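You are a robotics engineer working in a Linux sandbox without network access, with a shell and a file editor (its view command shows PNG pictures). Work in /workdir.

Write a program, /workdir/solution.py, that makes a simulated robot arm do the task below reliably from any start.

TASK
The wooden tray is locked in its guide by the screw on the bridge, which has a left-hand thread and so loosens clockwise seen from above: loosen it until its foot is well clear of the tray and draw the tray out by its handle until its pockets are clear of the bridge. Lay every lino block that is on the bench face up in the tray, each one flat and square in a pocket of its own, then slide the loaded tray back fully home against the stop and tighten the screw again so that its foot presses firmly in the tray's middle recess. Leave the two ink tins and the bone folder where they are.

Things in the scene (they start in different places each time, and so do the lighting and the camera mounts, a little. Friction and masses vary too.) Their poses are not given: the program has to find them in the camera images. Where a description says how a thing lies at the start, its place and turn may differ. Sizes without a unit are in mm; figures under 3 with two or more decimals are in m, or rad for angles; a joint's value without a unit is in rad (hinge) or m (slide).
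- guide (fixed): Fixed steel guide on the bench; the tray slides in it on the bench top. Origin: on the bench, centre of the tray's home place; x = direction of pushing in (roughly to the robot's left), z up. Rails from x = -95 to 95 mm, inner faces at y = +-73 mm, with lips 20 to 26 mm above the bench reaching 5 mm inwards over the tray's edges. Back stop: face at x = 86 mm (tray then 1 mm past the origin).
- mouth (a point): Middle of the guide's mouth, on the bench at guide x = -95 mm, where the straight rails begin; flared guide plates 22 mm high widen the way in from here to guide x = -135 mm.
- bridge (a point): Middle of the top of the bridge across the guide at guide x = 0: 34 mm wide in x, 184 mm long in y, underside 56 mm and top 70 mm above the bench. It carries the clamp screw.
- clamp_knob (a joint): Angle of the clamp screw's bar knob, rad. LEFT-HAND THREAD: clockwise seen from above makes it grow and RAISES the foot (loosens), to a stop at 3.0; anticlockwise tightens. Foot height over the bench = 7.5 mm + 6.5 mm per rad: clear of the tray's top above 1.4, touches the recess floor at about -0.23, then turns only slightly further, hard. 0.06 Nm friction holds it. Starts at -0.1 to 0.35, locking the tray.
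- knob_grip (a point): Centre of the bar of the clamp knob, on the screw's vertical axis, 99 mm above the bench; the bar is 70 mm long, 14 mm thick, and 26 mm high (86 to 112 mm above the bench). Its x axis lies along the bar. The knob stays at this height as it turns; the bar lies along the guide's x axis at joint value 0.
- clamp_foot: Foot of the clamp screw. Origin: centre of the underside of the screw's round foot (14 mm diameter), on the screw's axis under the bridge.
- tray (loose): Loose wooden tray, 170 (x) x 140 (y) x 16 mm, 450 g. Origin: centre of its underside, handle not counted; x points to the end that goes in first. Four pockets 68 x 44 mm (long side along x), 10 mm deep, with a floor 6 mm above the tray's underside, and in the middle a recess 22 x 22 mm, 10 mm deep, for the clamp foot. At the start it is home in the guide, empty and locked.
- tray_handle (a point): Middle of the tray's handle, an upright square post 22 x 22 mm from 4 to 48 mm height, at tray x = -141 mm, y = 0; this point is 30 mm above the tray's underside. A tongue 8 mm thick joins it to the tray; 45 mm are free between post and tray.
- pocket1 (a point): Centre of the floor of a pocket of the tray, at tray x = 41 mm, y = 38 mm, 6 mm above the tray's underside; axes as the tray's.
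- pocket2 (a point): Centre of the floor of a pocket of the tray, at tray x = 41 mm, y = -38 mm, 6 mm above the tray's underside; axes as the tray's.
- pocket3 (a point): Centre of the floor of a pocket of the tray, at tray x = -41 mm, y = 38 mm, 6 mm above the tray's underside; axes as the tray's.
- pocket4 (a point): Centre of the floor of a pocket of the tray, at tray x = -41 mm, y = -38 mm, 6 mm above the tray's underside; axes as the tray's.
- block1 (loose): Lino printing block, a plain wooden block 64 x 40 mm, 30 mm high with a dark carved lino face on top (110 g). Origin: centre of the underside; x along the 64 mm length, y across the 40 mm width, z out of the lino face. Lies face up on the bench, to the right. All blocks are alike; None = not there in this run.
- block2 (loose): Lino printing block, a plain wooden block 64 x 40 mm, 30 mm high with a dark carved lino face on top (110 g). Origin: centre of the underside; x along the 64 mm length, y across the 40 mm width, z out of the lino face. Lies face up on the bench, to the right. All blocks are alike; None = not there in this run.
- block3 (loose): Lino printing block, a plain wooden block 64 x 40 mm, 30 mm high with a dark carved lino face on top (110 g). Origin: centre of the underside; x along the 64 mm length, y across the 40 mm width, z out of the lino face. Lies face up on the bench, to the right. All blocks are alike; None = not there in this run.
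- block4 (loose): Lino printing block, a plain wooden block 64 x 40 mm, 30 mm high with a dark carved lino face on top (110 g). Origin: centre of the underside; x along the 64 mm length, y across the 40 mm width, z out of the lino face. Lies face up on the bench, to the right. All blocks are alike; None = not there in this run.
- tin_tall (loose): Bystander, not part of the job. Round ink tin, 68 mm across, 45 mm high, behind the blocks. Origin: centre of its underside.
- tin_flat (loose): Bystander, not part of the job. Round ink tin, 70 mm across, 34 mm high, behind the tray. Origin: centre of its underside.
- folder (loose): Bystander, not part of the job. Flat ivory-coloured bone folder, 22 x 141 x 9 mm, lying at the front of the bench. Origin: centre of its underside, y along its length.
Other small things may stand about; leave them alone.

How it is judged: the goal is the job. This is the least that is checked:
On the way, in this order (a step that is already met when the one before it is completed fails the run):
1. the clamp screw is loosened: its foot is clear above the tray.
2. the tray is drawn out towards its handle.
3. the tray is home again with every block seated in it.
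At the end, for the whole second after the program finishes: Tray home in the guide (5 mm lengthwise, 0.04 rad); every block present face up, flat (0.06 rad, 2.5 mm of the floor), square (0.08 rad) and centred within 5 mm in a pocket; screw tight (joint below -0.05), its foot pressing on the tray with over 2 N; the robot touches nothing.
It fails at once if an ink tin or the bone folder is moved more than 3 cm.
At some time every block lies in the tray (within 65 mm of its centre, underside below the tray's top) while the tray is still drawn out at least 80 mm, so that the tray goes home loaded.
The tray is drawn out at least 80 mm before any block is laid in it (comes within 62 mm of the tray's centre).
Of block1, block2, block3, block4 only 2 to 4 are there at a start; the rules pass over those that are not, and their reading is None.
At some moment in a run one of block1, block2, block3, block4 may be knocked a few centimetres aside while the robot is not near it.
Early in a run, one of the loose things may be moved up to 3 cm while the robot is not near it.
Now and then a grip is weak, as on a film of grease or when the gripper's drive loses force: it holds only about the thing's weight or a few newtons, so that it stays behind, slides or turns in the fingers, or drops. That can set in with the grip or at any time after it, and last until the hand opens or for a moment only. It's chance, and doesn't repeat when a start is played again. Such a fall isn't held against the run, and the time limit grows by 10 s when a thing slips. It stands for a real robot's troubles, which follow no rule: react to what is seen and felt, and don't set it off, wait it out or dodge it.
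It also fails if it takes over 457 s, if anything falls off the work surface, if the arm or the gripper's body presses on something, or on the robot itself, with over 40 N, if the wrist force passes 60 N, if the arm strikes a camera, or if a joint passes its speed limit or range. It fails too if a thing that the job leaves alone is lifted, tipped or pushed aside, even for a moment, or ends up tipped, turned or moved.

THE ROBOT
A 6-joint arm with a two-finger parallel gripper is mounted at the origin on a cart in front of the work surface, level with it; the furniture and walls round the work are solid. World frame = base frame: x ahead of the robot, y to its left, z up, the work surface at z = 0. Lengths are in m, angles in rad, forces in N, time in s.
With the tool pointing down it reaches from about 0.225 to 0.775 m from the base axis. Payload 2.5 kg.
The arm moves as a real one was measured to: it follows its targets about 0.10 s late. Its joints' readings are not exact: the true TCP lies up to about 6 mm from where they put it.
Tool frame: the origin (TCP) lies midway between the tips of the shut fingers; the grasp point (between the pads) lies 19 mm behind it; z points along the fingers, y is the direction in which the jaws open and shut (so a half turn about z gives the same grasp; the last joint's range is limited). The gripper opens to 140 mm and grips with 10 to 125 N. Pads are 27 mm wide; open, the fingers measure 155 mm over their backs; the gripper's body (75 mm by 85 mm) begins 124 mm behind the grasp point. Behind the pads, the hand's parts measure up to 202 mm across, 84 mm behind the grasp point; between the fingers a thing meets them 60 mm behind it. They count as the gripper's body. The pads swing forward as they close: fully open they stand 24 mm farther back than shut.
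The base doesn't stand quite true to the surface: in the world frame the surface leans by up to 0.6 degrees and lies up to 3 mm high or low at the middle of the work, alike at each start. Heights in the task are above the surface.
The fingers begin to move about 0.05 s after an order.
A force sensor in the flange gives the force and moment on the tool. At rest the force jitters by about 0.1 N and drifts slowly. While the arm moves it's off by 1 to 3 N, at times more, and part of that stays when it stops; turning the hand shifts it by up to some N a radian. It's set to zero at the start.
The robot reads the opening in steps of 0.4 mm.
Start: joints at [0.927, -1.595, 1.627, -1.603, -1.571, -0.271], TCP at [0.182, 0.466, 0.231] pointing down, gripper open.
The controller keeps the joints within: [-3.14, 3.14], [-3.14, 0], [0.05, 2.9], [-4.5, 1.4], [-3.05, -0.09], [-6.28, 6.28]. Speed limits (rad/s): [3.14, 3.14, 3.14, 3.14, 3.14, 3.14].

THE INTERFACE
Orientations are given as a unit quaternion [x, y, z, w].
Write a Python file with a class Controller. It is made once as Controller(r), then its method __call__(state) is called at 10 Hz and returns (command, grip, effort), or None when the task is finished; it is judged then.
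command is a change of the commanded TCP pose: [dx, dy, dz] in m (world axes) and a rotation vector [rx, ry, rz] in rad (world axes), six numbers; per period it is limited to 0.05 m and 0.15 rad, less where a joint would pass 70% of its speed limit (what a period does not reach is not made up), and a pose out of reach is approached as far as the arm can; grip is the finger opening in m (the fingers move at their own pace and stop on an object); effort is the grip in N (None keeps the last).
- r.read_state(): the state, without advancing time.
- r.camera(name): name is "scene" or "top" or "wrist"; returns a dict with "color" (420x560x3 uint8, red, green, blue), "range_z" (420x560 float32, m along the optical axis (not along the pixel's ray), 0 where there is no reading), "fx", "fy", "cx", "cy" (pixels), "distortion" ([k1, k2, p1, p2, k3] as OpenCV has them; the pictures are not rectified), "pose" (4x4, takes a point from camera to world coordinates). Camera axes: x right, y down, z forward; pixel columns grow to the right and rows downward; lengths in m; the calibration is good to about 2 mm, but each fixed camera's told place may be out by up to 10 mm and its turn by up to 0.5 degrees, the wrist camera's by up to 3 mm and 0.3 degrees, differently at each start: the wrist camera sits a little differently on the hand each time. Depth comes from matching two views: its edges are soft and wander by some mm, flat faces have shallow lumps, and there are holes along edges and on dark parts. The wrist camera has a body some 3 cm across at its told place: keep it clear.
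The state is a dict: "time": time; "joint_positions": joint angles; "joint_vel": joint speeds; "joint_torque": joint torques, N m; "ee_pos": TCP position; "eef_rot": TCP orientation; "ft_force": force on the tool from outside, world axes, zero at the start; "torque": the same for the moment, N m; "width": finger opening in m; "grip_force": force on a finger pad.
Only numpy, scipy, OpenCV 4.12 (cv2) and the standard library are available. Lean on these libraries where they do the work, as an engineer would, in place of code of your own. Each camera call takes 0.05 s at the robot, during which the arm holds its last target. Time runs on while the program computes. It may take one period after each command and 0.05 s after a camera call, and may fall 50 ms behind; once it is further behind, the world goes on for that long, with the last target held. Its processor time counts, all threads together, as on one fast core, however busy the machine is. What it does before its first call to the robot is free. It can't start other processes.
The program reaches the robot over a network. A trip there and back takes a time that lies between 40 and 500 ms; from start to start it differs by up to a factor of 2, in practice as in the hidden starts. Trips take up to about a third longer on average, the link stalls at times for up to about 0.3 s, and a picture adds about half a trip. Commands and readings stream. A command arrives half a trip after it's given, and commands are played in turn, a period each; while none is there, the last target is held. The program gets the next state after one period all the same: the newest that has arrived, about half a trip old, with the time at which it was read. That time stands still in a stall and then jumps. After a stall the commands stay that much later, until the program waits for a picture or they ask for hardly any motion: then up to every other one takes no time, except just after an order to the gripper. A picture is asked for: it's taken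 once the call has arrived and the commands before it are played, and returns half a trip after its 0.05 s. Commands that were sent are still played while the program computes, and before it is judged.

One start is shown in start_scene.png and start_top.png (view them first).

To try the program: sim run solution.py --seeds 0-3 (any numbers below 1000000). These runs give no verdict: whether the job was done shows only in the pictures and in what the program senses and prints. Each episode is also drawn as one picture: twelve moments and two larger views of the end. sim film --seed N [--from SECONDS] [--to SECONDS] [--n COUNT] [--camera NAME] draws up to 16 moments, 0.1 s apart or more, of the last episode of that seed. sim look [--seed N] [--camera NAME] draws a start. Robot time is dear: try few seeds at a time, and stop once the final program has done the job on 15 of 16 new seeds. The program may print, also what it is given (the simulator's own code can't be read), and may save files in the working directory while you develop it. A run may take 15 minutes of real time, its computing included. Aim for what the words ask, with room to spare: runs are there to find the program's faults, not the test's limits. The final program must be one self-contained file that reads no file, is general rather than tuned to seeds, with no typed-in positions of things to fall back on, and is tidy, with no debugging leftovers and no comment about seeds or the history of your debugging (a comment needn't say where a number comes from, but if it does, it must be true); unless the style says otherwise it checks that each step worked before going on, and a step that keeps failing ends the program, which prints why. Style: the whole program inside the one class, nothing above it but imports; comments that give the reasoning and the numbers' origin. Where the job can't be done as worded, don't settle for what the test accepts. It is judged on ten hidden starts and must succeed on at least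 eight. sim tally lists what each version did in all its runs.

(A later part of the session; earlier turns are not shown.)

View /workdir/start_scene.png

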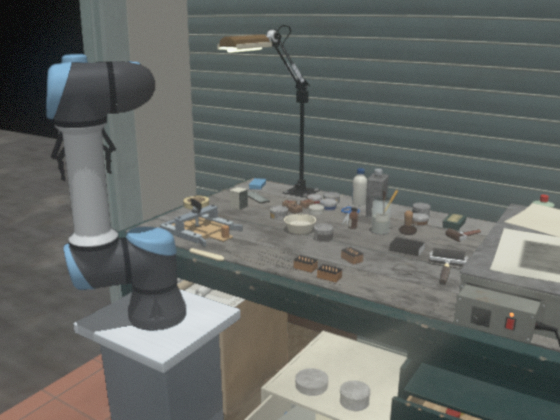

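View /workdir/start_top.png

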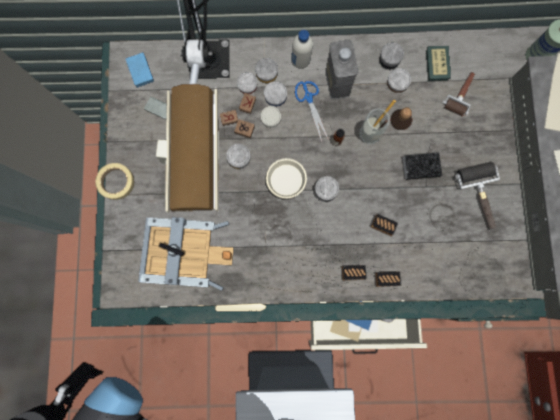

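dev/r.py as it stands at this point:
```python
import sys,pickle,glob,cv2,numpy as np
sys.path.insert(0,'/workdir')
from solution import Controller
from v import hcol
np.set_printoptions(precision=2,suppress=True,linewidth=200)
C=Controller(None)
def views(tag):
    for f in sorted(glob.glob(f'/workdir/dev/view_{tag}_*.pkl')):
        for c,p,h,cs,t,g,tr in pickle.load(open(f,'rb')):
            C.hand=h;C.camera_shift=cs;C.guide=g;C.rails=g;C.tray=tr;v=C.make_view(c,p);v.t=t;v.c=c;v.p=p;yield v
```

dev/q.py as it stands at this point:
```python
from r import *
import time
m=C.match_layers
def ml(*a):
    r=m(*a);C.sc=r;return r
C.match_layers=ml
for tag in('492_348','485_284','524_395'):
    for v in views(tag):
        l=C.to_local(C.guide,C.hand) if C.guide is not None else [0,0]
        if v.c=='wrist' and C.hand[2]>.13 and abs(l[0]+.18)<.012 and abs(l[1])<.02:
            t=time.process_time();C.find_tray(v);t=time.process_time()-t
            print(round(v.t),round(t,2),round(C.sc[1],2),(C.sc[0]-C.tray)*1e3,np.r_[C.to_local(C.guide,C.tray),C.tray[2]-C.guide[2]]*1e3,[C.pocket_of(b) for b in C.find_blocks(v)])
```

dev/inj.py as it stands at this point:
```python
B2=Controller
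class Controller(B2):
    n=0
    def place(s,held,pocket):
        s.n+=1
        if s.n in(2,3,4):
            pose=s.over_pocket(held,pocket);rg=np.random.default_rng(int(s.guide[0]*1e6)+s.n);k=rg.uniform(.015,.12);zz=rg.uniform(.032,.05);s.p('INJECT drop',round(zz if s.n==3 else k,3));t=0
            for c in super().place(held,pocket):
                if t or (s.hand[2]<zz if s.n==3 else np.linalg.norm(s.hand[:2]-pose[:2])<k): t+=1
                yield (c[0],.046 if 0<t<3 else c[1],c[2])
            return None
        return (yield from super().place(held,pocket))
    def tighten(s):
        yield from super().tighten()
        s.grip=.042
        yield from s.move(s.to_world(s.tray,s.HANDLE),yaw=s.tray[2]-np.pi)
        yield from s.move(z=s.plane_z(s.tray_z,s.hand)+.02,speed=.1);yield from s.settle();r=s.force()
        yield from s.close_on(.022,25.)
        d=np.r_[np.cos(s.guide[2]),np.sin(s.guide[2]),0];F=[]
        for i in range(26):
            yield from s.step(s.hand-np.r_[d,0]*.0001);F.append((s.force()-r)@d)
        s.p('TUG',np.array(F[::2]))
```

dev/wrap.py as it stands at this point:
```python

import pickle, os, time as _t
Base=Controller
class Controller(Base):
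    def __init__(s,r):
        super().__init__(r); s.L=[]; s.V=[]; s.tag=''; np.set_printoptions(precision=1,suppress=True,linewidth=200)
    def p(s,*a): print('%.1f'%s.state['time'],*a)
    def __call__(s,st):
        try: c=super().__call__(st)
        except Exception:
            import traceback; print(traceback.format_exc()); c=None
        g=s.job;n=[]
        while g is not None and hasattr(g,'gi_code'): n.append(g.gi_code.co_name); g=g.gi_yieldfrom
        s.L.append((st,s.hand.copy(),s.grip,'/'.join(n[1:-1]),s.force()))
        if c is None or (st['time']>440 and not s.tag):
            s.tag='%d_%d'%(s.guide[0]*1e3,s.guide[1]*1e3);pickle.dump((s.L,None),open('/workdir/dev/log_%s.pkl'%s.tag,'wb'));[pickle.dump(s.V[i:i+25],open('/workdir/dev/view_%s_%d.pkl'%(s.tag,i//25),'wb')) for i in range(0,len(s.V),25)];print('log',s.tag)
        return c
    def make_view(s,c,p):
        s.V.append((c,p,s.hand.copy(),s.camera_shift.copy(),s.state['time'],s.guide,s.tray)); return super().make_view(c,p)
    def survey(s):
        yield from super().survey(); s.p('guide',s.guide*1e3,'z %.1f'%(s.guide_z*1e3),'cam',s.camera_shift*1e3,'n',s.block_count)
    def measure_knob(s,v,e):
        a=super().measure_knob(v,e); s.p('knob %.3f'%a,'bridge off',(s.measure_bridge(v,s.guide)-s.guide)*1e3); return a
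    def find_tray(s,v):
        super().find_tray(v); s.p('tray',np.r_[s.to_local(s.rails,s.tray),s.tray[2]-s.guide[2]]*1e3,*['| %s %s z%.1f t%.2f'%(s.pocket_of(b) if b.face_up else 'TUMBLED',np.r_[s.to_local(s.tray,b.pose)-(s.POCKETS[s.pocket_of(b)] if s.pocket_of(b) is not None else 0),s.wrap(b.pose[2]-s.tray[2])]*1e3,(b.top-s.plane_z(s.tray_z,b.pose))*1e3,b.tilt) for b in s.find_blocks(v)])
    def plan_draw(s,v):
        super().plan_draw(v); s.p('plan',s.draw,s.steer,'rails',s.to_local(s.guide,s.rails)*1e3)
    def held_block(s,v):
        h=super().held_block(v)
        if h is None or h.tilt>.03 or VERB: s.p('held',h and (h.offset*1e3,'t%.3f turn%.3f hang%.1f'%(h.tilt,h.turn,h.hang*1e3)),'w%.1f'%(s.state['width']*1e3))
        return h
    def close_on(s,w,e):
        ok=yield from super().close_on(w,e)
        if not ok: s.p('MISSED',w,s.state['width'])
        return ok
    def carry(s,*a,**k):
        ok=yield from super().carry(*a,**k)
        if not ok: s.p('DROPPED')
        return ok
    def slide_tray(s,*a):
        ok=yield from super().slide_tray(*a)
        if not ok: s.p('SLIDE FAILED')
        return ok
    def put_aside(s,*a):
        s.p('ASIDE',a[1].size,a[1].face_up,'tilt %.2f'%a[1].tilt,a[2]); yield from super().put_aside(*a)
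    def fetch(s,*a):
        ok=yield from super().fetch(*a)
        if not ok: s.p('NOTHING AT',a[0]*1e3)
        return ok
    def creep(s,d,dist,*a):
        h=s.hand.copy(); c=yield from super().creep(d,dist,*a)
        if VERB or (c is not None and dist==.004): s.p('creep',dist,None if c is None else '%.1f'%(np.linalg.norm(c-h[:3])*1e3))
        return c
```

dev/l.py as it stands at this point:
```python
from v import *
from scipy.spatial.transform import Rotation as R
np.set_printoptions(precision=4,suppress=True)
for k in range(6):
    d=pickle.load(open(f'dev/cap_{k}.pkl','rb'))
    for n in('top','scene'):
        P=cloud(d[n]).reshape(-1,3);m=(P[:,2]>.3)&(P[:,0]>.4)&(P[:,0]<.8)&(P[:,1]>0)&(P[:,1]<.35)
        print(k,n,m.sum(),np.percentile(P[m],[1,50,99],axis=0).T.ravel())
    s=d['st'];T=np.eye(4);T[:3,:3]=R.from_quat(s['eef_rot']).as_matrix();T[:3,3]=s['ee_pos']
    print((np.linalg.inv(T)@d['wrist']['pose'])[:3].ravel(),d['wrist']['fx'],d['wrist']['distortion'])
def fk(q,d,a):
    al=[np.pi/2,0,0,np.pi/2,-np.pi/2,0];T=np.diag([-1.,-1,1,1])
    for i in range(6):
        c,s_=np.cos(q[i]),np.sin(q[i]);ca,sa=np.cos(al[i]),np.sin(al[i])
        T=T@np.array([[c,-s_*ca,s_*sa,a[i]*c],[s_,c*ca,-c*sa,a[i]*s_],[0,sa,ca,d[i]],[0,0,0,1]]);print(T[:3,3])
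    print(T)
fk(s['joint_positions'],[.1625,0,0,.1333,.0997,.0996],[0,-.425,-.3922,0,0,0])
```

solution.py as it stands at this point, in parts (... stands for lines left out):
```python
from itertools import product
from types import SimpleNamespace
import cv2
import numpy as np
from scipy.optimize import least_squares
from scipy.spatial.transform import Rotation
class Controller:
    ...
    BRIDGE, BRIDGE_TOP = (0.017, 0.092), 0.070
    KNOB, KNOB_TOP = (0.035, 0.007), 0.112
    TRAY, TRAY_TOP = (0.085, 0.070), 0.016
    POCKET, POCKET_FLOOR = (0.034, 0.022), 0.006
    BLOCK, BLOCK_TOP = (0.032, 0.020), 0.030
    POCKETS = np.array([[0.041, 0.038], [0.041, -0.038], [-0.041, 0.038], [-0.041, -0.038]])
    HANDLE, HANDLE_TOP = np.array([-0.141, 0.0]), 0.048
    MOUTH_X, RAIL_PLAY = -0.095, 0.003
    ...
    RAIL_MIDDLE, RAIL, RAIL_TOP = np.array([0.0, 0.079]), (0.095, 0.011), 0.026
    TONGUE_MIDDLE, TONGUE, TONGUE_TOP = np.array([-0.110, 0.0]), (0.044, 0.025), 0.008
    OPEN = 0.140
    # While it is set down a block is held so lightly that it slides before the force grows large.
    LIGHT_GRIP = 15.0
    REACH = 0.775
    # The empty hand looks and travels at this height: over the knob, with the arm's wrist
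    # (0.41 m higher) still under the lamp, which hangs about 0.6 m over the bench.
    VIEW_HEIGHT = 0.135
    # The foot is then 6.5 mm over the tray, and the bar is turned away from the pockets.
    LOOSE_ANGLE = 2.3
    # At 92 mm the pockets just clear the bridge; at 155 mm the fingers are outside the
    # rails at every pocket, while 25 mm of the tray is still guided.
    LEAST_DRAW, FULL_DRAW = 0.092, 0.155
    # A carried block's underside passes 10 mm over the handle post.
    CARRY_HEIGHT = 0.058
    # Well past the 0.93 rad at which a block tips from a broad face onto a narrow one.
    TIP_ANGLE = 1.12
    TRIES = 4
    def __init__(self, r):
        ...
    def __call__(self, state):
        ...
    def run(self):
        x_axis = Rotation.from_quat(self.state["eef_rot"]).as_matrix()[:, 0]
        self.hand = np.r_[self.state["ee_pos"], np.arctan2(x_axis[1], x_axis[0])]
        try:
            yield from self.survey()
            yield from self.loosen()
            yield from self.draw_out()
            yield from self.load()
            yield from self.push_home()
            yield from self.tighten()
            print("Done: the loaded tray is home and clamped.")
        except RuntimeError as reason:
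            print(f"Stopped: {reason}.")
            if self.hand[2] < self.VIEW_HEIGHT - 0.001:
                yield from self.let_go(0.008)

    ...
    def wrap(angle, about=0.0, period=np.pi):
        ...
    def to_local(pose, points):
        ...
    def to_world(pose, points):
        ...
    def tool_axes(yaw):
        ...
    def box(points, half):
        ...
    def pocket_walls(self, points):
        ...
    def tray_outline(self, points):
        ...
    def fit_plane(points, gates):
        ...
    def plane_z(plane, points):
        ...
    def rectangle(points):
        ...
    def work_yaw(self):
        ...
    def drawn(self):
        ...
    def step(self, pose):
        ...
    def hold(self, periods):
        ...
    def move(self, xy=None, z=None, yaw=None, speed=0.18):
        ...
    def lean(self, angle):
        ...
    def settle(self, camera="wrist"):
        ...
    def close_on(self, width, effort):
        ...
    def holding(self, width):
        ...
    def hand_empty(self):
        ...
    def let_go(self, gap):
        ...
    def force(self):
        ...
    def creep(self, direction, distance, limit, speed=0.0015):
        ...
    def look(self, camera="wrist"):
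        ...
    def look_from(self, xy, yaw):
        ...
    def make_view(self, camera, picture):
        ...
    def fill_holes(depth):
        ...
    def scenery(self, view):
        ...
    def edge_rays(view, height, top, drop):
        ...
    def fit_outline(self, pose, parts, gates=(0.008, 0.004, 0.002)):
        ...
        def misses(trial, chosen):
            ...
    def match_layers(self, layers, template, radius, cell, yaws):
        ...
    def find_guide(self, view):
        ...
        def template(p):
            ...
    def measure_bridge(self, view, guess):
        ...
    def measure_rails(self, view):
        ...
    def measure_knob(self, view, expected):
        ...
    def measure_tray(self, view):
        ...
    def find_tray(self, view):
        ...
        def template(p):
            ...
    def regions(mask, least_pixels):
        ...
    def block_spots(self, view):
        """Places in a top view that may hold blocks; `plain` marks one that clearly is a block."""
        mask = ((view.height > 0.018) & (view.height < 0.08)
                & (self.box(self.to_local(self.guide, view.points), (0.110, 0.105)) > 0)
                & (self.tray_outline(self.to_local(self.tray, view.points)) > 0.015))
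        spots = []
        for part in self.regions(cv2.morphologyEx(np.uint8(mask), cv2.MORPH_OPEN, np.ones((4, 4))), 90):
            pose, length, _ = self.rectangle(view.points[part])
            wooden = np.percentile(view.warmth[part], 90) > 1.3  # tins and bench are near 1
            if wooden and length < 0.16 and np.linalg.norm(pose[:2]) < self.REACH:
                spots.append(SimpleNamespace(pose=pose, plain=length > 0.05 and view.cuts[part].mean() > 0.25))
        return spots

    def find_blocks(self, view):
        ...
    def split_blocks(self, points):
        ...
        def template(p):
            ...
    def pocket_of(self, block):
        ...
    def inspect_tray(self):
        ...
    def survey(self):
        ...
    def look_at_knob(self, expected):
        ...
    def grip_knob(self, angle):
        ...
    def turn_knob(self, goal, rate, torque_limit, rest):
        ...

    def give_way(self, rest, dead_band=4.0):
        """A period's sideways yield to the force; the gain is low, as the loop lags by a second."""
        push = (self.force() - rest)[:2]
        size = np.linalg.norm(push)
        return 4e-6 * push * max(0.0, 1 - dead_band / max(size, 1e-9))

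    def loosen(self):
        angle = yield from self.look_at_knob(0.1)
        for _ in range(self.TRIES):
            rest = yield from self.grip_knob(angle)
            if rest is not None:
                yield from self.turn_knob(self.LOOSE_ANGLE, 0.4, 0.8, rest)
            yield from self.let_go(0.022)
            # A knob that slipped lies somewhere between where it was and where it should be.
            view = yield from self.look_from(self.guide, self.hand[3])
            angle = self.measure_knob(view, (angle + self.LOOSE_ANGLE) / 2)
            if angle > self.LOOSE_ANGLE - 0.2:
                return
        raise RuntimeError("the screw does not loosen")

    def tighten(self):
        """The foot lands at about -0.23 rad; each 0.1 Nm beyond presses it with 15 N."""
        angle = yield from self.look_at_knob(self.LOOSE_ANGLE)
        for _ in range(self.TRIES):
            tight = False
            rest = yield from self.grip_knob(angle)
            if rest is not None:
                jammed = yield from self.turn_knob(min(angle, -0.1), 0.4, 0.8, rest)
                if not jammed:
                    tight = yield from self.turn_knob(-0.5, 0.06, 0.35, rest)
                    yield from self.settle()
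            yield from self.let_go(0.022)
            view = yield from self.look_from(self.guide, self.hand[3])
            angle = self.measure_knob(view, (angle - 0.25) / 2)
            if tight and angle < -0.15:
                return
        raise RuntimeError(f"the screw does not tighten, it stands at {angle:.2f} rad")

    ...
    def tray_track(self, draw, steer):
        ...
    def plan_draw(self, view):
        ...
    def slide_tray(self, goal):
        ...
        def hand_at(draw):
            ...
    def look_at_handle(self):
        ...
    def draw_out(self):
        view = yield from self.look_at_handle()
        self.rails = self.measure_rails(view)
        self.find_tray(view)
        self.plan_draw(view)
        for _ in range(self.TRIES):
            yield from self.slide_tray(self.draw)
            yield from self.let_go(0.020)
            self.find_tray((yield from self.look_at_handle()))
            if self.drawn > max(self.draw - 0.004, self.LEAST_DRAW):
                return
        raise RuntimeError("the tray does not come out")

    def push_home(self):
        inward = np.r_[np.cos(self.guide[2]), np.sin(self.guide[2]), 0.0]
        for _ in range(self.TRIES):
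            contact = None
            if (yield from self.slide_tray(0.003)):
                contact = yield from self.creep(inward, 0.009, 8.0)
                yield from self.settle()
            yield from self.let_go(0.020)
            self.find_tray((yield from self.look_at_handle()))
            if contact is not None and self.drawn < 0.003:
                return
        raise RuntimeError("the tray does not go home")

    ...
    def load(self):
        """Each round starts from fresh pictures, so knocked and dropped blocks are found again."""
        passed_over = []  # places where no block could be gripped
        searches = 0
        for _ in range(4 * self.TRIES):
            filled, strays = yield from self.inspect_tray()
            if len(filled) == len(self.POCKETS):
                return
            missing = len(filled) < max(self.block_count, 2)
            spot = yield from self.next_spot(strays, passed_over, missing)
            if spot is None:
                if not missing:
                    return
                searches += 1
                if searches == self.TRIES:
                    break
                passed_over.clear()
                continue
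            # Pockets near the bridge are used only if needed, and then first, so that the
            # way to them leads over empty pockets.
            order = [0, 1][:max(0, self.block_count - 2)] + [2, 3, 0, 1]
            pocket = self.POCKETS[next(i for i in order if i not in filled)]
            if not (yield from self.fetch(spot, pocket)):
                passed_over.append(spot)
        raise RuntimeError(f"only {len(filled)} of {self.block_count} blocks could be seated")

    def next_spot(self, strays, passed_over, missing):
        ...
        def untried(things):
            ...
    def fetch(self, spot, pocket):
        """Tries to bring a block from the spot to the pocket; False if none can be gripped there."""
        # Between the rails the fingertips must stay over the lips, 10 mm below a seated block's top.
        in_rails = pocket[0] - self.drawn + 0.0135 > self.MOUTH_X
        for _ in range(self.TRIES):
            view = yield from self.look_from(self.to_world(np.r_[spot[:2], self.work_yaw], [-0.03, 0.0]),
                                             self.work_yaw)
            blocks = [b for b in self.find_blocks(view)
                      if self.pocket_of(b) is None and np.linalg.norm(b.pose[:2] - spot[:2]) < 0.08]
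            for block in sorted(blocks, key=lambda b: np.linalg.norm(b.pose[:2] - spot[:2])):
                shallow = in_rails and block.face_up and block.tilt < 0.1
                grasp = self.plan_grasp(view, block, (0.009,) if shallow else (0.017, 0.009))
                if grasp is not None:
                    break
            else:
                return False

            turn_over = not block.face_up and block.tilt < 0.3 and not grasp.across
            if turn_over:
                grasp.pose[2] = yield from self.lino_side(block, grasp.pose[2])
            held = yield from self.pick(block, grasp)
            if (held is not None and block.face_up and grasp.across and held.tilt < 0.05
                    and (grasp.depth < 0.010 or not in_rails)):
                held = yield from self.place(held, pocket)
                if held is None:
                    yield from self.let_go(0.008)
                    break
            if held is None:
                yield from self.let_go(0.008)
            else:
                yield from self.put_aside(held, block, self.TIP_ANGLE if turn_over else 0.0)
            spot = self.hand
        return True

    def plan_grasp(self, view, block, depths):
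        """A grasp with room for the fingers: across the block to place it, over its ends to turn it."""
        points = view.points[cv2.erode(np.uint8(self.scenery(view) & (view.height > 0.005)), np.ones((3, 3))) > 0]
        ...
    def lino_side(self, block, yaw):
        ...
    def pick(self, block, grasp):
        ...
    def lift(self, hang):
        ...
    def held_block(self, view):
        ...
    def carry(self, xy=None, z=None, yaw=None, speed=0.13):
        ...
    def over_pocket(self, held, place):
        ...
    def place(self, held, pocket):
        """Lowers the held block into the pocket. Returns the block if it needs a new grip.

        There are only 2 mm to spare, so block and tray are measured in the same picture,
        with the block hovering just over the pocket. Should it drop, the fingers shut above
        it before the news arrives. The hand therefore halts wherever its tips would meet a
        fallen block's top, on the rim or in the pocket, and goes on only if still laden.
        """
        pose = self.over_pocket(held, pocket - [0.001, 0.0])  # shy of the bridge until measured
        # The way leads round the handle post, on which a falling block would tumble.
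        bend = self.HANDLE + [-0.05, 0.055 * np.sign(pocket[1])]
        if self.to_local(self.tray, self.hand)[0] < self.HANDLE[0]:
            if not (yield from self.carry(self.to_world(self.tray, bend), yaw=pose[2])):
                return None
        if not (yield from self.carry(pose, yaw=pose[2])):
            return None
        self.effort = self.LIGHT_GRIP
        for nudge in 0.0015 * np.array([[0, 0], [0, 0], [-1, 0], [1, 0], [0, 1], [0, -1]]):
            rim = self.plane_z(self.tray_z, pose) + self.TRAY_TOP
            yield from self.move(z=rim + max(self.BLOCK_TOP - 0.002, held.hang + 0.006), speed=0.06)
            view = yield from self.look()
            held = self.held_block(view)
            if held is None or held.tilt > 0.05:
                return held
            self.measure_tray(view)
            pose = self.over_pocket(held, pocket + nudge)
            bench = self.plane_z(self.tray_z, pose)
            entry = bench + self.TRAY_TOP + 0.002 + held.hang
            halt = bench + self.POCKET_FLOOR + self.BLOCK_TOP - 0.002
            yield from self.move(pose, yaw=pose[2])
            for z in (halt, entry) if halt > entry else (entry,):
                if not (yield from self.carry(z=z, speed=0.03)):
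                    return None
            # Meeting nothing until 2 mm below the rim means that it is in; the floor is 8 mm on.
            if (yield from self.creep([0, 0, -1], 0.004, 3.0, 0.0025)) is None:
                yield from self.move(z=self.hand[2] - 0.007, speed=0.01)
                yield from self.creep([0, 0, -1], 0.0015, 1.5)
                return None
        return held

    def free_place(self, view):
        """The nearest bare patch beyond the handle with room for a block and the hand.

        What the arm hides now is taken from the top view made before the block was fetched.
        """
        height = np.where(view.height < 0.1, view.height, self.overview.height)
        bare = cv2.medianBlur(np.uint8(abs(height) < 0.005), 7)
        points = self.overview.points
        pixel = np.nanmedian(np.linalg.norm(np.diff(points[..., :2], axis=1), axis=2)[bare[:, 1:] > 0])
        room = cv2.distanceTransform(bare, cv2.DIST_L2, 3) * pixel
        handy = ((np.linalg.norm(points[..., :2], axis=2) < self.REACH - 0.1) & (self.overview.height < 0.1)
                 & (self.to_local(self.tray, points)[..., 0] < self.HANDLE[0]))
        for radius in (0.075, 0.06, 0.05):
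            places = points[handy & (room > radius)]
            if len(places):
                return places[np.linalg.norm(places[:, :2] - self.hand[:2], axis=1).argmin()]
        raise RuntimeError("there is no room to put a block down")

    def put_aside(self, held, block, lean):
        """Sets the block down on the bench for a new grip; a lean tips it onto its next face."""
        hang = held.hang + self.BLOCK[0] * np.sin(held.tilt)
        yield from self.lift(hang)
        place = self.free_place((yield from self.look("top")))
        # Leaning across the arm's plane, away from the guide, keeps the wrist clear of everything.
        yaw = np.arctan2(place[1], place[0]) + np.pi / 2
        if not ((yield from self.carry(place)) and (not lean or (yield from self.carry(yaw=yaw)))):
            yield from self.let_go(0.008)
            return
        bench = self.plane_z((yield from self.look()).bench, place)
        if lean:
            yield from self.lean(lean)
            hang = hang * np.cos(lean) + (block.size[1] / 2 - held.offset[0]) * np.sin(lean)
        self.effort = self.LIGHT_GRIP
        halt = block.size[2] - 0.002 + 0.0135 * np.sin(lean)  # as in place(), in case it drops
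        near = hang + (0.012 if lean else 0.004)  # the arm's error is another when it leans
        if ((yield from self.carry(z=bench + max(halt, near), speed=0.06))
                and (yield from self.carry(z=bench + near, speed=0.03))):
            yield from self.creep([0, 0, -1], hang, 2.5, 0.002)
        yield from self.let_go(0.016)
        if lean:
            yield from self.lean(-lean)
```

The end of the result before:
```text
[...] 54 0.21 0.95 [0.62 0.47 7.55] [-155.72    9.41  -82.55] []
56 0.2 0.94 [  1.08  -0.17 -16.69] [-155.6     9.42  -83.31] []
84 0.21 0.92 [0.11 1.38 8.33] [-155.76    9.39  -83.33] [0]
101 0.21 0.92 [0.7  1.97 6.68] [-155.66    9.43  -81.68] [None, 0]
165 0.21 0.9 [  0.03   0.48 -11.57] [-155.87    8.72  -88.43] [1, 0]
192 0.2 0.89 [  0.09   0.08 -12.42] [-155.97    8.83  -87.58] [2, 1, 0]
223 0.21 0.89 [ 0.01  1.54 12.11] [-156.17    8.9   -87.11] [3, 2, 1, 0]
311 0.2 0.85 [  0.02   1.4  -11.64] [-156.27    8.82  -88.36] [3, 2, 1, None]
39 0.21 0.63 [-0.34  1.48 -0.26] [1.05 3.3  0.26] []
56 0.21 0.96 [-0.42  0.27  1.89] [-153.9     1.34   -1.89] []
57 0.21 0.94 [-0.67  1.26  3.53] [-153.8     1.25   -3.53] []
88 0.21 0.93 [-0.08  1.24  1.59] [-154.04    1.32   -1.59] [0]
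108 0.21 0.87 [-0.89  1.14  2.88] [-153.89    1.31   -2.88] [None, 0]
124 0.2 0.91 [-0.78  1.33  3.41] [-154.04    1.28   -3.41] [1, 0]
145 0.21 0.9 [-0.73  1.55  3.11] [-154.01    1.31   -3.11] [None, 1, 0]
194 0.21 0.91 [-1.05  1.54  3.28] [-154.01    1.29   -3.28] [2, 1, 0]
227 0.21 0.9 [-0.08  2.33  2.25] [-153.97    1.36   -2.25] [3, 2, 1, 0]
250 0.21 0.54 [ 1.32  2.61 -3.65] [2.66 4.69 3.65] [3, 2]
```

```bash
cd /workdir; python3 - <<'E'
s=open('dev/inj.py').read();s=s[:s.index("    def tighten")].replace("if s.n in(2,3,4):","if s.n in(2,3,4) and s.draw>.1:").replace("rg.uniform(.015,.12)","rg.uniform(.015,.2)")
s+='''    def plan_draw(s,v):
        super().plan_draw(v)
        if s.guide[0]>.54: s.draw=.094;s.steer=.75;s.p('FORCED short')
'''
open('dev/inj.py','w').write(s)
E
rm dev/log_* dev/view_*; time X=dev/inj.py dev/go 2,11,15
```

```text
seed 2: ran (257.67 s, 1.7 s of it while the program computed)
  peaks (forces smoothed over 0.04 s; joint_speed as a share of its limit): {'wrist_N': 18.71, 'joint_speed': 0.37}
  printed:
    20.1 guide [ 554.   277.6 1421.6] z -4.0 cam [ 1.5 -1.8 -0.3] n 4
    22.3 knob 0.023 bridge off [0.2 0.2 1.9]
    36.6 knob 2.301 bridge off [-0.3 -0.  -1.9]
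    39.2 tray [-0.4  1.1  1.4]
    39.2 plan 0.155 0.0 rails [1.9 2.5]
    39.2 FORCED short
    54.3 tray [-94.4   2.1 -55.5]
    56.2 tray [-94.7   1.3 -55.7]
    67.1 held (array([-0.3, -0.9]), 't0.077 turn0.029 hang20.0') w38.6
    67.1 ASIDE (0.064, 0.04, 0.03) True tilt 0.08 0.0
    106.4 tray [-94.9   1.3 -54.9] | 0 [  0.1  -0.4 -11.7] z36.5 t0.01
    118.3 held None w0.0
    149.0 tray [-95.1   1.3 -55.4] | 1 [0.7 0.  4.4] z36.2 t0.01 | 0 [ 0.2 -0.5 -6.9] z36.5 t0.01
    180.3 tray [-94.9   1.4 -56.5] | 2 [ 0.1 -0.8 -6. ] z36.2 t0.01 | 1 [0.6 0.  7.9] z36.2 t0.01 | 0 [  0.2  -0.2 -11.2] z36.5 t0.01
    213.9 tray [-94.9   1.5 -56. ] | 3 [ 0.  -0.3 -6. ] z35.9 t0.01 | 2 [-0.  -0.9 -4. ] z36.2 t0.01 | 1 [ 0.6 -0.1  6.1] z36.2 t0.02 | 0 [ 0.1 -0.4 -6.4] z36.4 t0.01
    233.8 tray [ 0.8  1.  -3. ] | 3 [ 0.3 -0.4 -7.6] z36.0 t0.01 | 2 [ -0.2  -0.7 -20.6] z36.2 t0.01
    236.4 knob 2.074 bridge off [-0.2 -0.  -2.1]
    256.0 knob -0.256 bridge off [1.1 0.2 2.1]
    Done: the loaded tray is home and clamped.
    log 554_277
seed 11: ran (289.47 s, 2.02 s of it while the program computed)
  peaks (forces smoothed over 0.04 s; joint_speed as a share of its limit): {'wrist_N': 20.17, 'joint_speed': 0.37}
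  printed:
    19.2 guide [ 485.4  285.  1400. ] z -4.5 cam [ 1.8 -2.8 -0.9] n 4
    21.4 knob 0.332 bridge off [-0.3 -0.1 -0.4]
    34.6 knob 2.314 bridge off [-0.2 -0.3 -2.9]
    37.0 tray [ 0.3  1.4 -4.8]
    37.0 plan 0.155 1.0 rails [0.7 2.6]
    54.2 tray [-156.3    6.7  -83.2]
    55.8 tray [-156.3    6.7  -82.7]
    85.8 tray [-156.4    6.8  -81.7] | 0 [ 0.  -0.5 -5.6] z36.7 t0.01
    97.1 INJECT drop 0.149
    101.9 DROPPED
    104.8 tray [-156.3    6.7  -81.9] | None [-113.1  -57.  -235.1] z38.8 t0.30 | 0 [-0.1 -0.3 -3.5] z36.6 t0.01
    114.2 held (array([3.4, 0.3]), 't0.298 turn0.014 hang12.2') w38.9
    114.2 ASIDE (0.064, 0.04, 0.03) True tilt 0.30 0.0
    134.3 INJECT drop 0.044
    140.8 held None w0.0
    144.2 tray [-156.5    6.9  -79.5] | 1 [ 0.4  0.2 24.7] z35.9 t0.01 | 0 [-0.  -0.4 -1.3] z36.5 t0.02
    155.1 INJECT drop 0.038
    161.1 DROPPED
    164.1 tray [-156.4    6.8  -78.7] | None [-58.2  38.3  -0.1] z43.4 t0.23 | 1 [ 0.   0.5 21.4] z36.0 t0.01 | 0 [-0.  -0.3  1.4] z36.6 t0.02
    172.8 held (array([-2. ,  0.1]), 't0.225 turn0.003 hang12.0') w38.9
    172.8 ASIDE (0.064, 0.04, 0.03) True tilt 0.24 0.0
    210.8 tray [-156.4    6.8  -79.6] | 2 [ 0.5 -0.5  9.9] z36.6 t0.01 | 1 [-0.   0.6 27. ] z35.9 t0.01 | 0 [-0.  -0.2 -8.9] z36.6 t0.02
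    243.3 tray [-156.2    6.8  -78.8] | 3 [-0.1  0.4 15.7] z35.9 t0.01 | 2 [ 0.1 -0.5 12.3] z36.5 t0.01 | 1 [-0.1  0.5 19.6] z36.0 t0.01 | 0 [-0.3 -0.2  1.2] z36.5 t0.01
    265.8 tray [1.9 1.7 3.1] | 3 [-0.3 -0.5 -3.4] z36.0 t0.01 | 2 [ 0.8 -0.9  2.3] z36.5 t0.01
    268.3 knob 2.308 bridge off [-0.4 -0.3 -2.5]
    287.8 knob -0.241 bridge off [-0.1  0.1 -2. ]
    Done: the loaded tray is home and clamped.
    log 485_284
seed 15: ran (255.12 s, 1.81 s of it while the program computed)
  peaks (forces smoothed over 0.04 s; joint_speed as a share of its limit): {'wrist_N': 21.87, 'joint_speed': 0.37}
  printed:
    21.5 guide [ 520.5  380.  1405.7] z -4.1 cam [-0.1  1.5  2.1] n 3
    23.6 knob 0.100 bridge off [-0.6  0.2  1.5]
    37.7 knob 2.303 bridge off [-0.   0.1  0.8]
    40.2 tray [-0.1 -0.6 -3.8]
    40.2 plan 0.155 0.0 rails [1.8 3. ]
    57.5 tray [-156.2   -1.7   -2.6]
    59.0 tray [-156.2   -1.7   -2.2]
    90.0 tray [-156.4   -1.8   -2.1] | 0 [ 0.6 -0.3 -4.2] z36.4 t0.01
    102.1 INJECT drop 0.172
    106.1 DROPPED
    109.7 tray [-156.2   -1.7   -2.6] | 0 [ 0.4 -0.2  0.1] z36.4 t0.02
    121.9 INJECT drop 0.047
    130.8 held None w0.0
    134.0 tray [-156.4   -1.8   -1.5] | 2 [-1.1 -2.2 -9.5] z36.4 t0.01 | 0 [ 0.5 -0.  -3.9] z36.4 t0.01
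    147.6 INJECT drop 0.06
    152.0 DROPPED
    154.9 tray [-156.2   -1.8   -1.6] | None [-111.9  -46.6  -10.7] z38.7 t0.33 | 2 [-1.2 -2.2 -7.9] z36.3 t0.01 | 0 [ 0.4 -0.1 -2.6] z36.3 t0.01
    164.4 held (array([ 3.9, -0.6]), 't0.330 turn-0.011 hang11.8') w38.6
    164.4 ASIDE (0.064, 0.04, 0.03) True tilt 0.33 0.0
    204.8 tray [-156.4   -1.7   -1.3] | 2 [-1.2 -2.1 -2.3] z36.3 t0.01 | 3 [ 0.2  0.2 23.9] z36.0 t0.01 | 0 [ 0.3 -0.4 -4.2] z36.3 t0.01
    231.2 tray [ 1.1  0.5 -0.7] | 2 [-0.5 -1.6  7.9] z36.3 t0.01 | 3 [ 0.6  0.5 12.4] z36.1 t0.01
    233.9 knob 2.306 bridge off [ 0.1  0.1 -0. ]
    253.5 knob -0.242 bridge off [-0.4  0.3 -0.5]
    Done: the loaded tray is home and clamped.
    log 520_379
seed 2 drawn, picture: /workdir/pics/film_29_2.png
seed 11 drawn, picture: /workdir/pics/film_29_11.png
seed 15 drawn, picture: /workdir/pics/film_29_15.png
3 run

real	3m52.002s
user	0m0.037s
sys	0m0.004s
```

```bash
cd /workdir; python3 - <<'E'
s=open('solution.py').read()
def rep(a,b,n=1):
    global s
    assert s.count(a)==n,(a,s.count(a)); s=s.replace(a,b)
def between(a,b,new):
    global s
    i=s.index(a);j=s.index(b,i) if b else len(s);s=s[:i]+new+s[j:]
rep('''    # The foot is then 6.5 mm over the tray, and the bar is turned away from the pockets.
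    LOOSE_ANGLE = 2.3
''','''    # Screw angles that lift the foot 6.5 mm and 4.5 mm over the tray. The second turns the
    # bar farther from the hand, for when pockets close to the bridge must be filled.
    LOOSE_ANGLE, TUCKED_ANGLE = 2.3, 2.0
''')
rep("yield from self.loosen()","yield from self.loosen(0.1, self.LOOSE_ANGLE)  # it starts at -0.1 to 0.35 rad")
between("    def loosen(","    def tighten(",'''    def loosen(self, expected, goal):
        angle = yield from self.look_at_knob(expected)
        for _ in range(self.TRIES):
            rest = yield from self.grip_knob(angle)
            if rest is not None:
                yield from self.turn_knob(goal, 0.4, 0.8, rest)
            yield from self.let_go(0.022)
            # A knob that slipped lies somewhere between where it was and where it should be.
            view = yield from self.look_from(self.guide, self.hand[3])
            angle = self.measure_knob(view, (angle + goal) / 2)
            if abs(angle - goal) < 0.1:
                return
            print(f"The screw stopped at {angle:.2f} rad while being loosened.")
        raise RuntimeError("the screw does not loosen")

''')
rep('''        self.plan_draw(view)
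''','''        self.plan_draw(view)
        if self.block_count > 2 and self.draw < self.LEAST_DRAW + 0.012:
            yield from self.loosen(self.LOOSE_ANGLE, self.TUCKED_ANGLE)
''')
rep('''            if tight and angle < -0.15:
                return
        raise RuntimeError(f"the screw does not tighten, it stands at {angle:.2f} rad")''','''            if tight and angle < -0.15:
                return angle
            print(f"The screw did not come tight; it stands at {angle:.2f} rad.")
        raise RuntimeError("the screw does not tighten")''')
rep('''        raise RuntimeError("the tray does not come out")''','''            print("The tray did not come out all the way.")
        raise RuntimeError("the tray does not come out")''')
rep('''        raise RuntimeError("the tray does not go home")''','''            print("The tray did not reach the stop.")
        raise RuntimeError("the tray does not go home")''')
rep('''            yield from self.load()
            yield from self.push_home()
            yield from self.tighten()
            print("Done: the loaded tray is home and clamped.")''','''            filled = yield from self.load()
            yield from self.push_home()
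            angle = yield from self.tighten()
            print(f"Done: tray drawn {1000 * self.draw:.0f} mm, {len(filled)} blocks seated, tray back at "
                  f"x = {-1000 * self.drawn:.1f} mm, screw tight at {angle:.2f} rad.")''')
rep('''len(self.POCKETS):
                return
''','''len(self.POCKETS):
                return filled
''')
rep('''                if not missing:
                    return
''','''                if not missing:
                    return filled
''')
rep('''            missing = len(filled) < max(self.block_count, 2)
''','''            self.block_count = max(self.block_count, len(filled) + sum(block.face_up for block in strays), 2)
            missing = len(filled) < self.block_count
''')
rep('''                if held is None:
                    yield from self.let_go(0.008)
                    break
            if held is None:
                yield from self.let_go(0.008)
            else:
''','''                if held is None:
                    if self.hand_empty:
                        print("A block dropped on its way to the pocket.")
                    yield from self.let_go(0.008)
                    break
            if held is None:
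                print("A block stayed behind when lifted.")
                yield from self.let_go(0.008)
            else:
                print("A block is set down for a new grip.")
''')
rep('''        mask = ((view.height > 0.018) & (view.height < 0.08)
''','''        # Red over blue is about 1 on the tins and the bench, and 1.5 or more on wood and cuts.
        near_wood = cv2.dilate(np.uint8((view.warmth > 1.35) & (view.height > 0.018)), np.ones((9, 9))) > 0
        mask = (near_wood & (view.height > 0.018) & (view.height < 0.08)
''')
rep('''            wooden = np.percentile(view.warmth[part], 90) > 1.3  # tins and bench are near 1
            if wooden and length''','''            if length''')
rep("# the arm's error is another when it leans","# leaning changes the arm's error")
open('solution.py','w').write(s)
E
cat > dev/q.py <<'E'
from r import *
def show(v): 
    return ''.join('P' if s.plain else 'o' for s in C.block_spots(v))
for k in range(6):
    v=C.make_view('top',pickle.load(open(f'dev/cap_{k}.pkl','rb'))['top']);C.guide=C.tray=C.find_guide(v);print(show(v),end=' ')
    w=v.warmth
    for g in(.85,1.2): v.warmth=w*g;print(show(v),end=' ')
    print()
for tag in('554_277','485_284','520_379'):
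    print([show(v) for v in views(tag) if v.c=='top' and v.t>5])
g=np.dstack(np.meshgrid(*[np.arange(-.1,.1,.00075)]*2)).reshape(-1,2)
for B in([(0,0,0),(0.01,.04,0)],[(0,0,.3),(.061,.019,.3)],[(0,0,0),(.052,.01,1.57)]):
    m=np.any([C.box(C.to_local(np.array(b),g),C.BLOCK)<0 for b in B],0).reshape(267,267)
    m=cv2.erode(cv2.morphologyEx(np.uint8(m),cv2.MORPH_CLOSE,np.ones((3,3))),np.ones((5,5))).ravel()>0
    print(B,np.array(C.split_blocks(g[m]))*1e3)
E
python3 dev/q.py; cat solution.py | sed -n 1,90p
```

```text
PP PP ooPP 
PPPP PPPP oooPPPP 
PPPP PPPP oPPPP 
PPPP PPPP oPPPP 
PPPP PPPP oPPPP 
PPP PPP oPPP 
['PPPP', 'PPP', 'PPP', 'PP', 'P']
['PPPP', 'PPP', 'PPP', 'PP', 'PP', 'P', 'P', 'P']
['PPP', 'PP', 'P', '', 'P', 'o', '', '', '']
[(0, 0, 0), (0.01, 0.04, 0)] [[-0.25 -1.75  0.  ]
 [ 9.5  39.5   0.  ]]
[(0, 0, 0.3), (0.061, 0.019, 0.3)] [[ 62.    19.25 300.  ]
 [  2.     1.25 300.  ]]
[(0, 0, 0), (0.052, 0.01, 1.57)] [[  -0.25   -1.      0.  ]
 [  51.5     9.5  1550.  ]]
from itertools import product
from types import SimpleNamespace

import cv2
import numpy as np
from scipy.optimize import least_squares
from scipy.spatial.transform import Rotation


class Controller:
    """Unclamps the tray, draws it out, loads the lino blocks, slides it home and clamps it.

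    The job is one generator that yields a command per period. Things are found roughly
    with the top camera and measured with the wrist camera from near where the hand will
    work, so that the arm's own error cancels. Outlines come from depth, since the arm
    throws hard shadows. A flat pose is (x, y, yaw); the hand's pose is (x, y, z, yaw).
    """

    # Sizes from the task description, in m. Pairs are half lengths along x and y.
    BRIDGE, BRIDGE_TOP = (0.017, 0.092), 0.070
    KNOB, KNOB_TOP = (0.035, 0.007), 0.112
    TRAY, TRAY_TOP = (0.085, 0.070), 0.016
    POCKET, POCKET_FLOOR = (0.034, 0.022), 0.006
    BLOCK, BLOCK_TOP = (0.032, 0.020), 0.030
    POCKETS = np.array([[0.041, 0.038], [0.041, -0.038], [-0.041, 0.038], [-0.041, -0.038]])
    HANDLE, HANDLE_TOP = np.array([-0.141, 0.0]), 0.048
    MOUTH_X, RAIL_PLAY = -0.095, 0.003
    # Measured in depth pictures: a rail's top spans guide y = 68 to 90 mm; the tongue is
    # 50 mm wide and ends at tray x = -154 mm.
    RAIL_MIDDLE, RAIL, RAIL_TOP = np.array([0.0, 0.079]), (0.095, 0.011), 0.026
    TONGUE_MIDDLE, TONGUE, TONGUE_TOP = np.array([-0.110, 0.0]), (0.044, 0.025), 0.008

    OPEN = 0.140
    # While it is set down a block is held so lightly that it slides before the force grows large.
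    LIGHT_GRIP = 15.0
    REACH = 0.775
    # The empty hand looks and travels at this height: over the knob, with the arm's wrist
    # (0.41 m higher) still under the lamp, which hangs about 0.6 m over the bench.
    VIEW_HEIGHT = 0.135
    # Screw angles that lift the foot 6.5 mm and 4.5 mm over the tray. The second turns the
    # bar farther from the hand, for when pockets close to the bridge must be filled.
    LOOSE_ANGLE, TUCKED_ANGLE = 2.3, 2.0
    # At 92 mm the pockets just clear the bridge; at 155 mm the fingers are outside the
    # rails at every pocket, while 25 mm of the tray is still guided.
    LEAST_DRAW, FULL_DRAW = 0.092, 0.155
    # A carried block's underside passes 10 mm over the handle post.
    CARRY_HEIGHT = 0.058
    # Well past the 0.93 rad at which a block tips from a broad face onto a narrow one.
    TIP_ANGLE = 1.12
    TRIES = 4

    def __init__(self, r):
        self.r = r
        self.state = None
        self.hand = None  # commanded pose
        self.grip, self.effort = self.OPEN, 20.0
        self.rays = {}
        self.camera_shift = np.zeros(3)  # correction of the wrist camera's place, tool axes
        self.force_swing = np.zeros(3)  # the part of the force bias that turns with the hand
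        self.guide = self.guide_z = None  # as found with the hand at the knob
        self.rails = None  # the guide's pose again, as found with the hand at the handle
        self.tray = self.tray_z = None  # flat pose, and plane of the underside
        self.overview = None  # top view with the arm away from the blocks
        self.block_count = 0
        self.draw = self.steer = 0.0
        self.job = self.run()

    def __call__(self, state):
        self.state = state
        return next(self.job, None)

    def run(self):
        x_axis = Rotation.from_quat(self.state["eef_rot"]).as_matrix()[:, 0]
        self.hand = np.r_[self.state["ee_pos"], np.arctan2(x_axis[1], x_axis[0])]
        try:
            yield from self.survey()
            yield from self.loosen(0.1, self.LOOSE_ANGLE)  # it starts at -0.1 to 0.35 rad
            yield from self.draw_out()
            filled = yield from self.load()
            yield from self.push_home()
            angle = yield from self.tighten()
            print(f"Done: tray drawn {1000 * self.draw:.0f} mm, {len(filled)} blocks seated, tray back at "
                  f"x = {-1000 * self.drawn:.1f} mm, screw tight at {angle:.2f} rad.")
        except RuntimeError as reason:
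            print(f"Stopped: {reason}.")
            if self.hand[2] < self.VIEW_HEIGHT - 0.001:
                yield from self.let_go(0.008)

    # ------------------------------------------------------------------ geometry
```

```bash
cd /workdir; sed -i 's/if tight and angle < -0.15:/if tight and angle < -0.2:/' solution.py; time sim run solution.py --seeds 100-107
```

```text
seed 100: ran (224.94 s, 1.55 s of it while the program computed)
  peaks (forces smoothed over 0.04 s; joint_speed as a share of its limit): {'wrist_N': 20.89, 'joint_speed': 0.37}
  printed:
    Done: tray drawn 155 mm, 4 blocks seated, tray back at x = 1.0 mm, screw tight at -0.25 rad.
seed 101: ran (244.35 s, 1.5 s of it while the program computed)
  peaks (forces smoothed over 0.04 s; joint_speed as a share of its limit): {'wrist_N': 15.45, 'joint_speed': 0.37}
  printed:
    A block is set down for a new grip.
    Done: tray drawn 155 mm, 4 blocks seated, tray back at x = 0.7 mm, screw tight at -0.24 rad.
seed 102: ran (183.61 s, 1.18 s of it while the program computed)
  peaks (forces smoothed over 0.04 s; joint_speed as a share of its limit): {'wrist_N': 21.17, 'joint_speed': 0.37}
  printed:
    Done: tray drawn 155 mm, 2 blocks seated, tray back at x = 0.7 mm, screw tight at -0.25 rad.
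seed 103: ran (183.56 s, 1.23 s of it while the program computed)
  peaks (forces smoothed over 0.04 s; joint_speed as a share of its limit): {'wrist_N': 47.99, 'joint_speed': 0.37}
  printed:
    A block stayed behind when lifted.
    Done: tray drawn 155 mm, 2 blocks seated, tray back at x = 0.6 mm, screw tight at -0.26 rad.
seed 104: ran (230.08 s, 1.48 s of it while the program computed)
  peaks (forces smoothed over 0.04 s; joint_speed as a share of its limit): {'wrist_N': 19.06, 'joint_speed': 0.37}
  printed:
    Done: tray drawn 155 mm, 4 blocks seated, tray back at x = 0.8 mm, screw tight at -0.24 rad.
seed 105: ran (192.09 s, 1.29 s of it while the program computed)
  peaks (forces smoothed over 0.04 s; joint_speed as a share of its limit): {'wrist_N': 42.87, 'joint_speed': 0.37}
  printed:
    Done: tray drawn 155 mm, 3 blocks seated, tray back at x = 0.9 mm, screw tight at -0.24 rad.
seed 106: ran (236.43 s, 1.41 s of it while the program computed)
  peaks (forces smoothed over 0.04 s; joint_speed as a share of its limit): {'wrist_N': 17.8, 'joint_speed': 0.37}
  printed:
    Done: tray drawn 155 mm, 4 blocks seated, tray back at x = 1.0 mm, screw tight at -0.25 rad.
seed 107: ran (200.23 s, 1.33 s of it while the program computed)
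  peaks (forces smoothed over 0.04 s; joint_speed as a share of its limit): {'wrist_N': 14.65, 'joint_speed': 0.37}
  printed:
    A block stayed behind when lifted.
    Done: tray drawn 155 mm, 3 blocks seated, tray back at x = 0.6 mm, screw tight at -0.25 rad.
seed 100 drawn, picture: /workdir/pics/film_37_100.png
seed 101 drawn, picture: /workdir/pics/film_37_101.png
seed 102 drawn, picture: /workdir/pics/film_37_102.png
seed 103 drawn, picture: /workdir/pics/film_37_103.png
seed 104 drawn, picture: /workdir/pics/film_37_104.png
seed 105 drawn, picture: /workdir/pics/film_37_105.png
seed 106 drawn, picture: /workdir/pics/film_37_106.png
seed 107 drawn, picture: /workdir/pics/film_37_107.png
8 run

real	7m1.578s
user	0m0.027s
sys	0m0.003s
```

```bash
cd /workdir; rm dev/log_* dev/view_*; dev/go 103,105 | grep -v tray; cat > dev/f.py <<'E'
import pickle,glob,numpy as np
for f in glob.glob('dev/log_*'):
    L,_=pickle.load(open(f,'rb'));print(f);last=-9
    for i,l in enumerate(L):
        n=np.linalg.norm(l[4])
        if n>11 and n>=max(np.linalg.norm(k[4]) for k in L[max(0,i-15):i+15]) and i>last+15: last=i;print('  ',round(l[0]['time'],1),l[3],l[4].round(),round(l[1][2]*1e3))
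E
python3 dev/f.py
```

```text
seed 103: ran (175.02 s, 1.24 s of it while the program computed)
  peaks (forces smoothed over 0.04 s; joint_speed as a share of its limit): {'wrist_N': 16.2, 'joint_speed': 0.37}
  printed:
    20.1 guide [ 535.9  264.6 1730. ] z -4.2 cam [ 0.9 -2.9  0.2] n 2
    22.3 knob 0.199 bridge off [-0.7  0.1  0.3]
    36.1 knob 2.301 bridge off [-0.8 -0.1 -1.8]
    38.8 plan 0.155 0.0 rails [2.3 2.4]
    153.5 knob 2.293 bridge off [-0.9 -0.  -3.7]
    173.3 knob -0.252 bridge off [-0.1  0.2 -0.3]
    log 535_264
seed 105: ran (194.69 s, 1.36 s of it while the program computed)
  peaks (forces smoothed over 0.04 s; joint_speed as a share of its limit): {'wrist_N': 16.77, 'joint_speed': 0.37}
  printed:
    20.0 guide [ 533.   332.  1595.9] z -4.1 cam [-1.3 -3.3  0.9] n 3
    22.3 knob 0.186 bridge off [1.  0.5 1. ]
    35.7 knob 2.293 bridge off [-0.4 -0.3 -4.2]
    38.1 plan 0.155 0.0 rails [1.9 4.6]
    174.2 knob 2.294 bridge off [-0.4 -0.3 -3.3]
    193.1 knob -0.245 bridge off [0.9 0.7 2.2]
    log 532_331
seed 103 drawn, picture: /workdir/pics/film_39_103.png
seed 105 drawn, picture: /workdir/pics/film_39_105.png
2 run
dev/log_532_331.pkl
   20.3 loosen/look_at_knob/look_from/move [-6. -7. 12.] 118
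   167.4 push_home/settle/hold [ -3. -19.   7.] 15
dev/log_535_264.pkl
   20.4 loosen/look_at_knob/look_from/move [-9. -2. 15.] 130
   86.7 load/fetch/fetch/let_go/hold [-5.  1. 10.] 13
   99.0 load/fetch/fetch/pick/close_on/close_on/settle/hold [-3.  2. 13.] 6
   146.5 push_home/settle/hold [ -1. -15.   2.] 15
```

```bash
cd /workdir; cat > dev/inj.py <<'E'
B2=Controller
class Controller(B2):
    n=0
    def held_block(s,v):
        h=super().held_block(v)
        if h is not None and s.hand[2]<.05 and not s.n: s.n=1;h.hang-=.006;s.p('INJECT slide')
        return h
    def fetch(s,*a):
        yield from super().fetch(*a)
        yield from s.inspect_tray()
        raise RuntimeError('test over')
E
X=dev/inj.py dev/go 105 | tail -12 | head -9;sim tally | tail -3
python3 - <<'E'
s=open('solution.py').read()
def rep(a,b,n=1):
    global s
    assert s.count(a)==n,(a,s.count(a)); s=s.replace(a,b)
def between(a,b,new):
    global s
    i=s.index(a);j=s.index(b,i) if b else len(s);s=s[:i]+new+s[j:]
between(" Should it drop, the fingers shut above",'        """\n        pose = self.over_pocket',''' From there the hand feels its way down:
        the block may slide in the fingers, or drop and have them shut above it.
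''')
between("            bench = self.plane_z(self.tray_z, pose)\n","    def free_place",'''            yield from self.move(pose, yaw=pose[2])
            seated_z = self.plane_z(self.tray_z, pose) + self.POCKET_FLOOR + held.hang
            contact = yield from self.creep([0, 0, -1], self.hand[2] - seated_z + 0.0005, 3.5, 0.002)
            if self.hand_empty or contact is None or contact[2] < seated_z + 0.003:
                return None
        return held

''')
between("        halt = block.size[2]","        yield from self.let_go(0.016)",'''        # Feeling starts where the fingertips would meet the block if it fell, or over the
        # bench by what the arm's error may be, which changes with a lean.
        start = max(block.size[2] - 0.002, hang + 0.004) + 0.0135 * np.sin(lean)
        if (yield from self.carry(z=bench + start, speed=0.06)):
            yield from self.creep([0, 0, -1], start - 0.003, 3.0, 0.002)
''')
rep("LIGHT_GRIP = 15.0","LIGHT_GRIP = 11.0")
open('solution.py','w').write(s)
E
cat >> dev/inj.py <<'E'
    def plan_draw(s,v):
        super().plan_draw(v)
        if s.guide[0]>.55: s.draw=.094;s.steer=.75;s.p('FORCED short')
    def inspect_tray(s):
        r=yield from super().inspect_tray()
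        if s.draw<.1 and r[0]: yield from s.look_at_knob(2.)
        return r
E
X=dev/inj.py dev/go 105,2
```

```text
  peaks (forces smoothed over 0.04 s; joint_speed as a share of its limit): {'wrist_N': 60.5, 'joint_speed': 0.37}
  printed:
    20.0 guide [ 532.4  332.  1595. ] z -4.1 cam [-1.4 -4.   0.9] n 3
    22.3 knob 0.185 bridge off [-0.2  0.4  2.2]
    35.7 knob 2.299 bridge off [ 0.2  0.2 -1.6]
    38.1 tray [-0.4 -0.6 -0.4]
    38.1 plan 0.155 0.0 rails [2.  3.4]
    55.1 tray [-155.9   -1.8    1. ]
    56.6 tray [-155.7   -1.8    1.8]
version 10, solution.py as it stands: 8 runs, on seeds 100-107; peak wrist force 48 N, highest fall 0 mm, largest shift of a thing to be left alone 0 mm
version 11, dev/dbg.py: 2 runs, on seeds 103,105; peak wrist force 17 N, highest fall 0 mm, largest shift of a thing to be left alone 0 mm
version 12, dev/dbg.py: 1 runs, on seeds 105; peak wrist force 60 N, highest fall 0 mm, largest shift of a thing to be left alone 0 mm
seed 105: ran (108.74 s, 0.98 s of it while the program computed)
  peaks (forces smoothed over 0.04 s; joint_speed as a share of its limit): {'wrist_N': 13.53, 'joint_speed': 0.37}
  printed:
    20.0 guide [ 532.5  332.  1595.6] z -4.1 cam [-1.3 -3.8  0.9] n 3
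    22.3 knob 0.185 bridge off [0.2 0.4 1.6]
    35.7 knob 2.299 bridge off [-0.1 -0.1 -1.7]
    38.1 tray [-0.4 -0.6 -0.7]
    38.1 plan 0.155 0.0 rails [1.9 3.8]
    55.1 tray [-155.9   -1.6    0.6]
    56.6 tray [-155.7   -1.7    1.3]
    74.2 INJECT slide
    107.1 tray [-156.2   -1.7    1.4] | 0 [ 0.6 -0.4 -6.4] z36.3 t0.01
    Stopped: test over.
    log 532_332
seed 2: ran (139.37 s, 1.0 s of it while the program computed)
  peaks (forces smoothed over 0.04 s; joint_speed as a share of its limit): {'wrist_N': 17.88, 'joint_speed': 0.37}
  printed:
    20.1 guide [ 553.9  277.6 1421.3] z -4.0 cam [ 1.5 -2.1 -0.4] n 4
    22.3 knob 0.015 bridge off [0.5 0.3 2.1]
    36.8 knob 2.307 bridge off [ 0.2  0.1 -2.7]
    39.3 tray [-0.3  0.9  1.5]
    39.3 plan 0.155 0.0 rails [1.9 2.3]
    39.3 FORCED short
    41.9 knob 2.305 bridge off [ 0.5  0.1 -3.6]
    51.1 knob 1.998 bridge off [-0.2  0.1 -1.7]
    67.0 tray [-94.6   1.9 -54.6]
    69.0 tray [-94.9   1.1 -55.5]
    80.1 held (array([-0.2,  0.1]), 't0.079 turn-0.001 hang19.9') w38.6
    A block is set down for a new grip.
    80.1 ASIDE (0.064, 0.04, 0.03) True tilt 0.08 0.0
    108.4 INJECT slide
    134.6 tray [-95.1   1.2 -54.6] | 0 [ 0.1 -0.1 -4.2] z36.6 t0.01
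    137.6 knob 2.002 bridge off [-0.1  0.  -3.2]
    Stopped: test over.
    log 553_277
seed 2 drawn, picture: /workdir/pics/film_42_2.png
seed 105 drawn, picture: /workdir/pics/film_42_105.png
2 run
```

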